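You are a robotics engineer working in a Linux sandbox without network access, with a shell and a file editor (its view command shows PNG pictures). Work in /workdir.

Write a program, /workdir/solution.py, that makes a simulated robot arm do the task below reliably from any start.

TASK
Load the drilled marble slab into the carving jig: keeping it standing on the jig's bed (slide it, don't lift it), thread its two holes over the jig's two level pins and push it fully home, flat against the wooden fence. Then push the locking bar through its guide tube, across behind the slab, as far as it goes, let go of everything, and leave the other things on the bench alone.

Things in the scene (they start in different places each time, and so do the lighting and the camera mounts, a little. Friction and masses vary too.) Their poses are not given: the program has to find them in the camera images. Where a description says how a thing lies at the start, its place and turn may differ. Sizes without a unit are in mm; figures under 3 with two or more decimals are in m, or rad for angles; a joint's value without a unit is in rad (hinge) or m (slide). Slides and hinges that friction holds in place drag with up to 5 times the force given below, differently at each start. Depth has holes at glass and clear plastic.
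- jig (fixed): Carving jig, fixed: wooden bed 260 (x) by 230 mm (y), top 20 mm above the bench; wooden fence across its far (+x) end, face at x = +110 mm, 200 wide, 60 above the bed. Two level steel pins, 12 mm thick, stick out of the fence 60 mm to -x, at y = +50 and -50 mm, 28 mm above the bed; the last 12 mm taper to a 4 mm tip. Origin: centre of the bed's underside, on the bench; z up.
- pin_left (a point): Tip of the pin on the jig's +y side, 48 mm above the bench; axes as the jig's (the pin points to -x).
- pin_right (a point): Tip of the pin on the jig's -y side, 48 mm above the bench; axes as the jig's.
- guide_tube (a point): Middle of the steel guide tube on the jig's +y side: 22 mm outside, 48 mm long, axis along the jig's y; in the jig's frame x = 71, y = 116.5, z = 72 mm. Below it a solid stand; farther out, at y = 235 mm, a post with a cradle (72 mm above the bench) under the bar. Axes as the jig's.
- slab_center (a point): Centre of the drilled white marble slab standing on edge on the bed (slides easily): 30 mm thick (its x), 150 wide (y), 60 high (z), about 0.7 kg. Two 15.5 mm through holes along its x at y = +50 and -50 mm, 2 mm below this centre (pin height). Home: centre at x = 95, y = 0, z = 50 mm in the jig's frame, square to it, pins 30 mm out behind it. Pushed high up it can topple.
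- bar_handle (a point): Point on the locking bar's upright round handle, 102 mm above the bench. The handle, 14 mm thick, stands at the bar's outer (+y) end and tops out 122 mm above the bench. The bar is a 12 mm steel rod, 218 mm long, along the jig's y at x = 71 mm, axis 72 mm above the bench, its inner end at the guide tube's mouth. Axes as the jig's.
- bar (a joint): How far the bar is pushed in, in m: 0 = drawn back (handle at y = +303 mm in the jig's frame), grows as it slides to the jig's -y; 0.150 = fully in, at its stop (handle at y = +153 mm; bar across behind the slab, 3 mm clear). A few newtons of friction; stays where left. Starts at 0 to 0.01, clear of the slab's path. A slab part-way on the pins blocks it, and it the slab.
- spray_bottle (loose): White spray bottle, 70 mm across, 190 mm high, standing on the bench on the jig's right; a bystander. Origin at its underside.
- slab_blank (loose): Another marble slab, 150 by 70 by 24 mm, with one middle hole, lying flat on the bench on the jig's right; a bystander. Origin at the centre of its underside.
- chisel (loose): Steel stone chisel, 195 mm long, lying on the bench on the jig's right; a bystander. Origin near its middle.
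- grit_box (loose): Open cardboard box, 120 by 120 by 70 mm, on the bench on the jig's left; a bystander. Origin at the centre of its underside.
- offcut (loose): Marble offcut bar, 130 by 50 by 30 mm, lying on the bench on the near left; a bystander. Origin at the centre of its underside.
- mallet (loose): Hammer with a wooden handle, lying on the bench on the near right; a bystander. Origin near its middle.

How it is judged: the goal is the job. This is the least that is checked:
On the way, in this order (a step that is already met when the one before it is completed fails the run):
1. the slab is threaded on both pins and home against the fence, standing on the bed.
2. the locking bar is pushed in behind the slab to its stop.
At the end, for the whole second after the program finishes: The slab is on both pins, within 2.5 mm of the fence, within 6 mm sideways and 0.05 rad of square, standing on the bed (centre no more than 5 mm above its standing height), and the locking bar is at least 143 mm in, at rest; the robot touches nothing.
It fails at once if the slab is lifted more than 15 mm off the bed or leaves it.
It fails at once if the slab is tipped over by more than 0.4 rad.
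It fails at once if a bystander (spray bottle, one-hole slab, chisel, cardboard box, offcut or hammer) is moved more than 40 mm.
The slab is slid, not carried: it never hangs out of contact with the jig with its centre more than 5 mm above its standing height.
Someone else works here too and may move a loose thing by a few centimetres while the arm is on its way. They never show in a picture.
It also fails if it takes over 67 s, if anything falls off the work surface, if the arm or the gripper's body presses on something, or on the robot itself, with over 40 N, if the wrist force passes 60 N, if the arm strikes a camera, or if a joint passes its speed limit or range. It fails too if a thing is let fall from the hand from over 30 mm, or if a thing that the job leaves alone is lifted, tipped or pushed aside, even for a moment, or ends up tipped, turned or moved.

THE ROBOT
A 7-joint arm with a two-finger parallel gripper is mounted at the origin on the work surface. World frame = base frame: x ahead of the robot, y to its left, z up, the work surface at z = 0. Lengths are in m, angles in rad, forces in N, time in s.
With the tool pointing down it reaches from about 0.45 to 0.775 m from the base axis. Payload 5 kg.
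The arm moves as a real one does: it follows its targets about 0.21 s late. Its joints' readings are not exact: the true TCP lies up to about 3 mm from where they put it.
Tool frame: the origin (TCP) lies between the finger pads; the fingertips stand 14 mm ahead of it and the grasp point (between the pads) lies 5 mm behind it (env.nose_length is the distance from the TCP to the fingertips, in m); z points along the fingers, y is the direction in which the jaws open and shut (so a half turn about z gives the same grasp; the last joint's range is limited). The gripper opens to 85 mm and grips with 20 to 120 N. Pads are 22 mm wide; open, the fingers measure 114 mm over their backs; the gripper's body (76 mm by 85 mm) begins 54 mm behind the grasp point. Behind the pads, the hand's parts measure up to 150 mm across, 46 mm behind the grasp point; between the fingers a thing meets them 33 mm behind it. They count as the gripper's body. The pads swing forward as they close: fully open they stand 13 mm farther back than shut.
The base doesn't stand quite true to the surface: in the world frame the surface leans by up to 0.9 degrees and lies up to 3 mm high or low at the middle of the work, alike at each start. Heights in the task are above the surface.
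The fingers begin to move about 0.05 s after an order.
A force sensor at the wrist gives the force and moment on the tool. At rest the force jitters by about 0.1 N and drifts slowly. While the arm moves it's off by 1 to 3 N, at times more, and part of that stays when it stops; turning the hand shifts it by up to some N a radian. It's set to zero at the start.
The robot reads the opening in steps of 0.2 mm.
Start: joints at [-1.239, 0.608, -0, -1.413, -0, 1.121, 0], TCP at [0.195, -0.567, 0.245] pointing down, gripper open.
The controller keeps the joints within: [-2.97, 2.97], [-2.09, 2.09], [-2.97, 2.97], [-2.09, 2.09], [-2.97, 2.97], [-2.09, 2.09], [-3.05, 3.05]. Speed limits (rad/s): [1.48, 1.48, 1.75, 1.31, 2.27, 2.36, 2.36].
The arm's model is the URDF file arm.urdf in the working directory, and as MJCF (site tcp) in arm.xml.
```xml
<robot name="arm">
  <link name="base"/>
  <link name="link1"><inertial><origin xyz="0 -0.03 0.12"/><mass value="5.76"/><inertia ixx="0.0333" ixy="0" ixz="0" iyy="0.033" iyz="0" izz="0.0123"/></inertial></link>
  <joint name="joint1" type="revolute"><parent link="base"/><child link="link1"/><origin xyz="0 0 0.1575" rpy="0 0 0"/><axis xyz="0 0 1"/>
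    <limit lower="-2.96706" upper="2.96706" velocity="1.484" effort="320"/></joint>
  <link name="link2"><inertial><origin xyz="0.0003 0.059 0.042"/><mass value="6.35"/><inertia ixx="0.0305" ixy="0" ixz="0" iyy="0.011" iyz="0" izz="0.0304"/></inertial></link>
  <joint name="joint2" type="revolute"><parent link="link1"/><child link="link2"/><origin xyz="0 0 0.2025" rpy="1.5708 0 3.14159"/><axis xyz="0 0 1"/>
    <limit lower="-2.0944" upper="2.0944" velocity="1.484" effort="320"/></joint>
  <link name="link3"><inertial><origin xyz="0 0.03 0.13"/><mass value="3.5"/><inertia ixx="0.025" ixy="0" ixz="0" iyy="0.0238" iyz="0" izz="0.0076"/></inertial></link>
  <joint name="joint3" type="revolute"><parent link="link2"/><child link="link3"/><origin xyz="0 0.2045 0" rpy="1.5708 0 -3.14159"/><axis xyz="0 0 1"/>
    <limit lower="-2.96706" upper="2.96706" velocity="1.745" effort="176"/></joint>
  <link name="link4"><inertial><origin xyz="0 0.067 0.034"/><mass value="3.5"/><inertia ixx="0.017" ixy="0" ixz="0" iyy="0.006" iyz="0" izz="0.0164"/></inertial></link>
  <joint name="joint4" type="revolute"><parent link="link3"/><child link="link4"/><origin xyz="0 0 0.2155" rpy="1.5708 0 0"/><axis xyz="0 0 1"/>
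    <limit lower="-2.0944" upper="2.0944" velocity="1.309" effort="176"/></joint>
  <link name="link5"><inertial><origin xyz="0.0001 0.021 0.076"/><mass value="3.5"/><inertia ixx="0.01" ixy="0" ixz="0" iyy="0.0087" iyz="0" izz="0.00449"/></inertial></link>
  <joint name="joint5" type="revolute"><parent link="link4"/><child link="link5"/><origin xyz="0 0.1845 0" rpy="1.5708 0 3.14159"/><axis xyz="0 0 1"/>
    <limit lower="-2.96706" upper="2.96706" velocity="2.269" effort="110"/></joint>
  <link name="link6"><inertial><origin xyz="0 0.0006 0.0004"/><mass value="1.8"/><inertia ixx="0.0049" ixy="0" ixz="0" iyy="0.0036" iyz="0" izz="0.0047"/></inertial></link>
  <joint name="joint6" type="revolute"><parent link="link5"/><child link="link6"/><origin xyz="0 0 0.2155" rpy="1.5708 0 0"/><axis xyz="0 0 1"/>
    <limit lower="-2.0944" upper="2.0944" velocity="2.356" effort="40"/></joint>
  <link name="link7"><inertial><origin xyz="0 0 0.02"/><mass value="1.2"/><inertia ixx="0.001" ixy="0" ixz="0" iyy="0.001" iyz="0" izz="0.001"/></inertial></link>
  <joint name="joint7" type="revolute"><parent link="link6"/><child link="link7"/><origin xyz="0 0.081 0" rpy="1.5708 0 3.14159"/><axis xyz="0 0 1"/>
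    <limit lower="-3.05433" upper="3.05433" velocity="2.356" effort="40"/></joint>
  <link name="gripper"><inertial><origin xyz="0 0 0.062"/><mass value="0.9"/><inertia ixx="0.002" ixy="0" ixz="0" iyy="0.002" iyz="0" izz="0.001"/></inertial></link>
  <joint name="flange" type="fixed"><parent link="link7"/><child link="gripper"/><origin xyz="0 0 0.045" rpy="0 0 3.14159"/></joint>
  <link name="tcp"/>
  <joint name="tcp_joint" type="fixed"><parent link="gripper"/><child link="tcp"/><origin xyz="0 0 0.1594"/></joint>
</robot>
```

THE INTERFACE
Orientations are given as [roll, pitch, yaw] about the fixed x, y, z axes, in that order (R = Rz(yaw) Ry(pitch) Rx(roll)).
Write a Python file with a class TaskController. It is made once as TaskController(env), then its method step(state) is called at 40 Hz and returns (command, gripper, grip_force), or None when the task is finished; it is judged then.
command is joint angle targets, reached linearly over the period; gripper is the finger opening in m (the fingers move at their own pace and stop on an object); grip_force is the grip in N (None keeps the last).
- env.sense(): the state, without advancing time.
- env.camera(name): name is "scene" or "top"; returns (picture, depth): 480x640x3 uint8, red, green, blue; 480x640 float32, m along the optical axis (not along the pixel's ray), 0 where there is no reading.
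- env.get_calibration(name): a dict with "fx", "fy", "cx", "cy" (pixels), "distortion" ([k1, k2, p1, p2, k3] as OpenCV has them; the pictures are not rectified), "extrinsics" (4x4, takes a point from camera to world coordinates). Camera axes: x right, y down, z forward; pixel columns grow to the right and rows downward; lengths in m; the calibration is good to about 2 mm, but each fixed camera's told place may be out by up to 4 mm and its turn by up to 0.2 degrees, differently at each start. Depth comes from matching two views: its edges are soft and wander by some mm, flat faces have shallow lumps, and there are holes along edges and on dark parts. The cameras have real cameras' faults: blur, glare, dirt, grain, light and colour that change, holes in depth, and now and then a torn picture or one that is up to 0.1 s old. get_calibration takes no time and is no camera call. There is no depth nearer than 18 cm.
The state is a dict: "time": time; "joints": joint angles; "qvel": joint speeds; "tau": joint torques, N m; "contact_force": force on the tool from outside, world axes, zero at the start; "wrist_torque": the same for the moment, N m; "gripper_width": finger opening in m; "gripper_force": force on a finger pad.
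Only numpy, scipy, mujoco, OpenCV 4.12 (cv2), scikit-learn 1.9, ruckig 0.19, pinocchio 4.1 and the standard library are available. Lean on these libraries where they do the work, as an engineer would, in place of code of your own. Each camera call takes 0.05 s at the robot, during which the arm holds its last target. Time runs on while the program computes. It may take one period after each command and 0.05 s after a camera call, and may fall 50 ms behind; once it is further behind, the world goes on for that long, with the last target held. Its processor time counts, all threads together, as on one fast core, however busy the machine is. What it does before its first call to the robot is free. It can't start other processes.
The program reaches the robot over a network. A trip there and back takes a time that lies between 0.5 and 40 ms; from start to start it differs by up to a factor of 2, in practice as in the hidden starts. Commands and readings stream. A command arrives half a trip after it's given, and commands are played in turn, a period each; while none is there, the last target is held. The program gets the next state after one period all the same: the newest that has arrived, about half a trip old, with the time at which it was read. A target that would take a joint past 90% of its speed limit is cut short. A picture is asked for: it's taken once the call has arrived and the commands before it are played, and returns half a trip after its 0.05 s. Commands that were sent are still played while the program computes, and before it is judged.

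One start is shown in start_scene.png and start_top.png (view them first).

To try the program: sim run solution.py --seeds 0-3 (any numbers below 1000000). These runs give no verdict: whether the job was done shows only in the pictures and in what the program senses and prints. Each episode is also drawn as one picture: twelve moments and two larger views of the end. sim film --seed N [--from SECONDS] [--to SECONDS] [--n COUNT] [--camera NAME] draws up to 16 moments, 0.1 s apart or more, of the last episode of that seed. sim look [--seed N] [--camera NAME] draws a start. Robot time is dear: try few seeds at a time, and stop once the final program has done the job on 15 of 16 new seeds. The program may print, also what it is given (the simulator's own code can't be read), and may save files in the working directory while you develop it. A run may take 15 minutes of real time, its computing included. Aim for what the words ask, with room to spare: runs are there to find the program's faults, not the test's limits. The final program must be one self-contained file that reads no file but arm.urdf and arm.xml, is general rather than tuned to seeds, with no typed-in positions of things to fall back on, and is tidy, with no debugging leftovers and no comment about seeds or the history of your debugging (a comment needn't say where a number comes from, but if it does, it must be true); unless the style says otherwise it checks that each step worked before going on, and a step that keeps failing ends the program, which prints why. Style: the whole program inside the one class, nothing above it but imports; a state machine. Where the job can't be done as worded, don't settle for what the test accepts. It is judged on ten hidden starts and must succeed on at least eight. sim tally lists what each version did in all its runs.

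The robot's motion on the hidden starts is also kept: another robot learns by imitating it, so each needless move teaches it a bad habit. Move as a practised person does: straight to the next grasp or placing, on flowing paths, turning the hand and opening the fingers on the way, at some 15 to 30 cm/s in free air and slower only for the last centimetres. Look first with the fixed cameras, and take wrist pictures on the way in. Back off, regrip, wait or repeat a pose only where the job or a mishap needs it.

View /workdir/start_scene.png

View /workdir/start_top.png

```bash
cd /workdir; ls -la; cat arm.xml; sim --help; nproc
```

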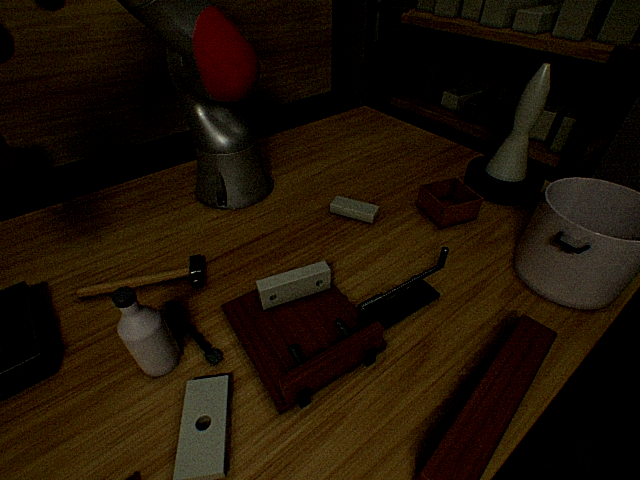

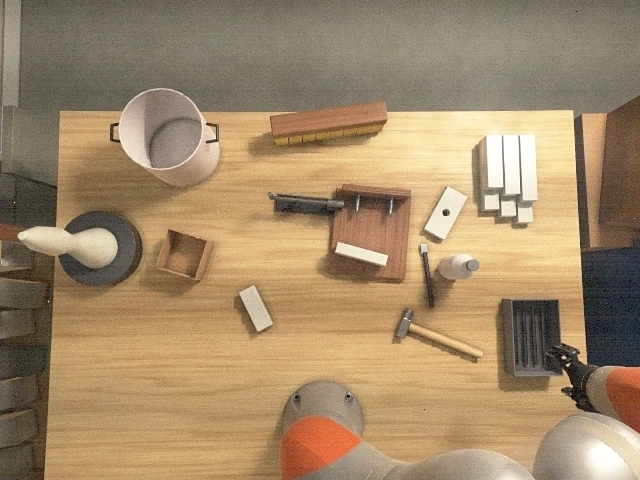

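```text
total 972
drwxr-xr-x  3 agent agent   4096 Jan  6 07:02 .
drwxr-xr-x 23 root  root    4096 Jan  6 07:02 ..
-rw-r--r--  1 agent agent   3293 Jan  1  1970 arm.urdf
-rw-r--r--  1 agent agent   2247 Jan  1  1970 arm.xml
drwxr-xr-x  2 agent agent   4096 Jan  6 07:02 pics
-rw-r--r--  1 agent agent 403840 Jan  1  1970 start_scene.png
-rw-r--r--  1 agent agent 566478 Jan  1  1970 start_top.png
<mujoco model="arm">
  <compiler angle="radian" eulerseq="XYZ"/>
  <worldbody>
    <body name="link1" pos="0 0 0.1575" euler="0 0 0">
      <joint name="joint1" axis="0 0 1" range="-2.96706 2.96706" armature="6.59"/>
      <inertial pos="0 -0.03 0.12" mass="5.76" fullinertia="0.0333 0.033 0.0123 0 0 0"/>
      <body name="link2" pos="0 0 0.2025" euler="1.5708 0 3.14159">
        <joint name="joint2" axis="0 0 1" range="-2.0944 2.0944" armature="6.58"/>
        <inertial pos="0.0003 0.059 0.042" mass="6.35" fullinertia="0.0305 0.011 0.0304 0 0 0"/>
        <body name="link3" pos="0 0.2045 0" euler="1.5708 0 -3.14159">
          <joint name="joint3" axis="0 0 1" range="-2.96706 2.96706" armature="3.12"/>
          <inertial pos="0 0.03 0.13" mass="3.5" fullinertia="0.025 0.0238 0.0076 0 0 0"/>
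          <body name="link4" pos="0 0 0.2155" euler="1.5708 0 0">
            <joint name="joint4" axis="0 0 1" range="-2.0944 2.0944" armature="3.12"/>
            <inertial pos="0 0.067 0.034" mass="3.5" fullinertia="0.017 0.006 0.0164 0 0 0"/>
            <body name="link5" pos="0 0.1845 0" euler="1.5708 0 3.14159">
              <joint name="joint5" axis="0 0 1" range="-2.96706 2.96706" armature="1.76"/>
              <inertial pos="0.0001 0.021 0.076" mass="3.5" fullinertia="0.01 0.0087 0.00449 0 0 0"/>
              <body name="link6" pos="0 0 0.2155" euler="1.5708 0 0">
                <joint name="joint6" axis="0 0 1" range="-2.0944 2.0944" armature="0.512"/>
                <inertial pos="0 0.0006 0.0004" mass="1.8" fullinertia="0.0049 0.0036 0.0047 0 0 0"/>
                <body name="link7" pos="0 0.081 0" euler="1.5708 0 3.14159">
                  <joint name="joint7" axis="0 0 1" range="-3.05433 3.05433" armature="0.504"/>
                  <inertial pos="0 0 0.02" mass="1.2" fullinertia="0.001 0.001 0.001 0 0 0"/>
                  <body name="gripper" pos="0 0 0.045" euler="0 0 3.14159">
                    <inertial pos="0 0 0.062" mass="0.9" diaginertia="0.002 0.002 0.001"/>
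                    <site name="tcp" pos="0 0 0.1594"/>
                  </body>
                </body>
              </body>
            </body>
          </body>
        </body>
      </body>
    </body>
  </worldbody>
</mujoco>usage: sim [-h] {run,look,film,tally} ...

positional arguments:
  {run,look,film,tally}

options:
  -h, --help            show this help message and exit
4
```

```bash
cd /workdir; sim run --help; sim look --help; sim film --help; sim tally; ls pics
mkdir -p data
cat > grab.py <<'E'
import numpy as np, pickle, time, os
class TaskController:
    def __init__(s, env):
        s.env=env
        d={'state':env.sense(),'nose':env.nose_length}
        for n in ('top','scene'):
            d[n+'_cal']=env.get_calibration(n)
            d[n]=[env.camera(n) for _ in range(4)]
        print(d['state'],env.sense()['time'],d['top_cal'],d['scene_cal'],d['nose'], [a for a in dir(env) if a[0]!='_'])
        k=len(os.listdir('/workdir/data'))
        pickle.dump(d,open('/workdir/data/g_%d.pkl'%int(time.time()*1000),'wb'))
    def step(s,st): return None
E
sim run grab.py --seeds 0-1; ls data
```

```text
usage: sim run [-h] [--seeds SEEDS] [--film] program

positional arguments:
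  program

options:
  -h, --help     show this help message and exit
  --seeds SEEDS
  --film
usage: sim look [-h] [--seed SEED] [--camera CAMERA]

options:
  -h, --help       show this help message and exit
  --seed SEED
  --camera CAMERA
usage: sim film [-h] [--seed SEED] [--from START] [--to STOP] [--n N]
                [--camera CAMERA]

options:
  -h, --help       show this help message and exit
  --seed SEED
  --from START
  --to STOP
  --n N
  --camera CAMERA
no runs yet
seed 0: ran (1.86 s, 0.07 s of it while the program computed)
  peaks (forces smoothed over 0.04 s; joint_speed as a share of its limit): {'wrist_N': 0.04, 'joint_speed': 0.0}
  printed:
    {'time': 0.0, 'joints': array([-1.23900144e+00,  6.07799465e-01,  2.68824827e-06, -1.41319917e+00,
            1.41004001e-08,  1.12059651e+00,  2.68554164e-06]), 'qvel': array([-9.78813770e-04, -6.79174908e-04, -1.09811318e-03, -1.19602597e-05,
            7.14372923e-04,  1.82640586e-03,  3.32639013e-06]), 'tau': array([ 3.47841432e-01, -5.83247405e+01, -3.46891849e-01,  2.38178110e+01,
           -6.24356574e-01,  1.34718508e-02,  7.13035622e-03]), 'contact_force': array([0., 0., 0.]), 'wrist_torque': array([-0.0041027 , -0.00265378, -0.00617111]), 'gripper_force': 0.0, 'gripper_width': 0.085306} 0.5583 {'fx': 405.6, 'fy': 405.6, 'cx': 321.8, 'cy': 253.4, 'distortion': array([0.028, 0.   , 0.   , 0.   , 0.   ]), 'extrinsics': array([[ 1.25227840e-02, -9.96479529e-01,  8.28958825e-02,
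             3.89826656e-01],
           [-9.99913573e-01, -1.28114792e-02, -2.95159559e-03,
             9.46490945e-05],
           [ 4.00322346e-03, -8.28517559e-02, -9.96553842e-01,
             1.23592471e+00],
           [ 0.00000000e+00,  0.00000000e+00,  0.00000000e+00,
             1.00000000e+00]])} {'fx': 350.31333333333333, 'fy': 350.31333333333333, 'cx': 325.24666666666667, 'cy': 249.57333333333335, 'distortion': array([0., 0., 0., 0., 0.]), 'extrinsics': array([[ 0.62164094,  0.51955331, -0.58619698,  0.93733027],
           [ 0.78330009, -0.4141148 ,  0.4636269 , -0.37121709],
           [-0.00187395, -0.74737761, -0.66439687,  0.59762106],
           [ 0.        ,  0.        ,  0.        ,  1.        ]])} 0.014 ['PlanningError', 'camera', 'get_calibration', 'nose_length', 'sense']
seed 1: ran (1.77 s)
  peaks (forces smoothed over 0.04 s; joint_speed as a share of its limit): {'wrist_N': 0.03, 'joint_speed': 0.0}
  printed:
    {'time': 0.0, 'joints': array([-1.23899974e+00,  6.07801030e-01,  3.06632741e-07, -1.41320087e+00,
            4.96520088e-07,  1.12060103e+00, -6.89960044e-07]), 'qvel': array([-0.00081575, -0.00026505,  0.0010294 ,  0.00095273,  0.00085435,
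            0.00097997,  0.0003228 ]), 'tau': array([ 3.48889796e-01, -5.83169397e+01, -3.43141708e-01,  2.38270971e+01,
           -6.17407699e-01,  1.64679134e-02,  7.00821631e-03]), 'contact_force': array([0., 0., 0.]), 'wrist_torque': array([ 0.00608972, -0.01393299,  0.00412222]), 'gripper_force': 0.0, 'gripper_width': 0.085306} 0.4667 {'fx': 405.6, 'fy': 405.6, 'cx': 321.8, 'cy': 253.4, 'distortion': array([0.028, 0.   , 0.   , 0.   , 0.   ]), 'extrinsics': array([[ 0.01435295, -0.99620143,  0.08588771,  0.39157928],
           [-0.99941251, -0.01696659, -0.02977866,  0.01993973],
           [ 0.03112276, -0.08540984, -0.9958597 ,  1.21930064],
           [ 0.        ,  0.        ,  0.        ,  1.        ]])} {'fx': 350.31333333333333, 'fy': 350.31333333333333, 'cx': 325.24666666666667, 'cy': 249.57333333333335, 'distortion': array([0., 0., 0., 0., 0.]), 'extrinsics': array([[ 0.64561095,  0.52518627, -0.55440587,  0.92062729],
           [ 0.76338368, -0.46358845,  0.4498123 , -0.35104247],
           [-0.02078091, -0.71362814, -0.70021641,  0.59996328],
           [ 0.        ,  0.        ,  0.        ,  1.        ]])} 0.014 ['PlanningError', 'camera', 'get_calibration', 'nose_length', 'sense']
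2 run
g_1799219004634.pkl
g_1799219004973.pkl
```

```bash
cd /workdir; sim run grab.py --seeds 2-7 | grep seed; ls data pics
cat > v.py <<'E'
import pickle,glob,numpy as np,cv2
F=sorted(glob.glob('data/g_*.pkl'))
rows=[]
for f in F:
    d=pickle.load(open(f,'rb'))
    rows.append(np.hstack([d['top'][0][0],d['scene'][0][0]])[:,:,::-1])
cv2.imwrite('a.png',cv2.resize(np.hstack([np.vstack(rows[:4]),np.vstack(rows[4:8])]),None,fx=.75,fy=.75,interpolation=cv2.INTER_AREA))
E
python3 v.py; python3 -c "import matplotlib; print(1)"
```

View /workdir/a.png

```text
seed 2: ran (1.79 s)
seed 3: ran (1.79 s)
seed 4: ran (1.79 s)
seed 5: ran (1.82 s)
seed 6: ran (1.81 s)
seed 7: ran (1.81 s)
data:
g_1799219004634.pkl
g_1799219004973.pkl
g_1799219032599.pkl
g_1799219034551.pkl
g_1799219035093.pkl
g_1799219035286.pkl
g_1799219048152.pkl
g_1799219050642.pkl

pics:
Traceback (most recent call last):
  File "<string>", line 1, in <module>
    import matplotlib; print(1)
    ^^^^^^^^^^^^^^^^^
ModuleNotFoundError: No module named 'matplotlib'
```

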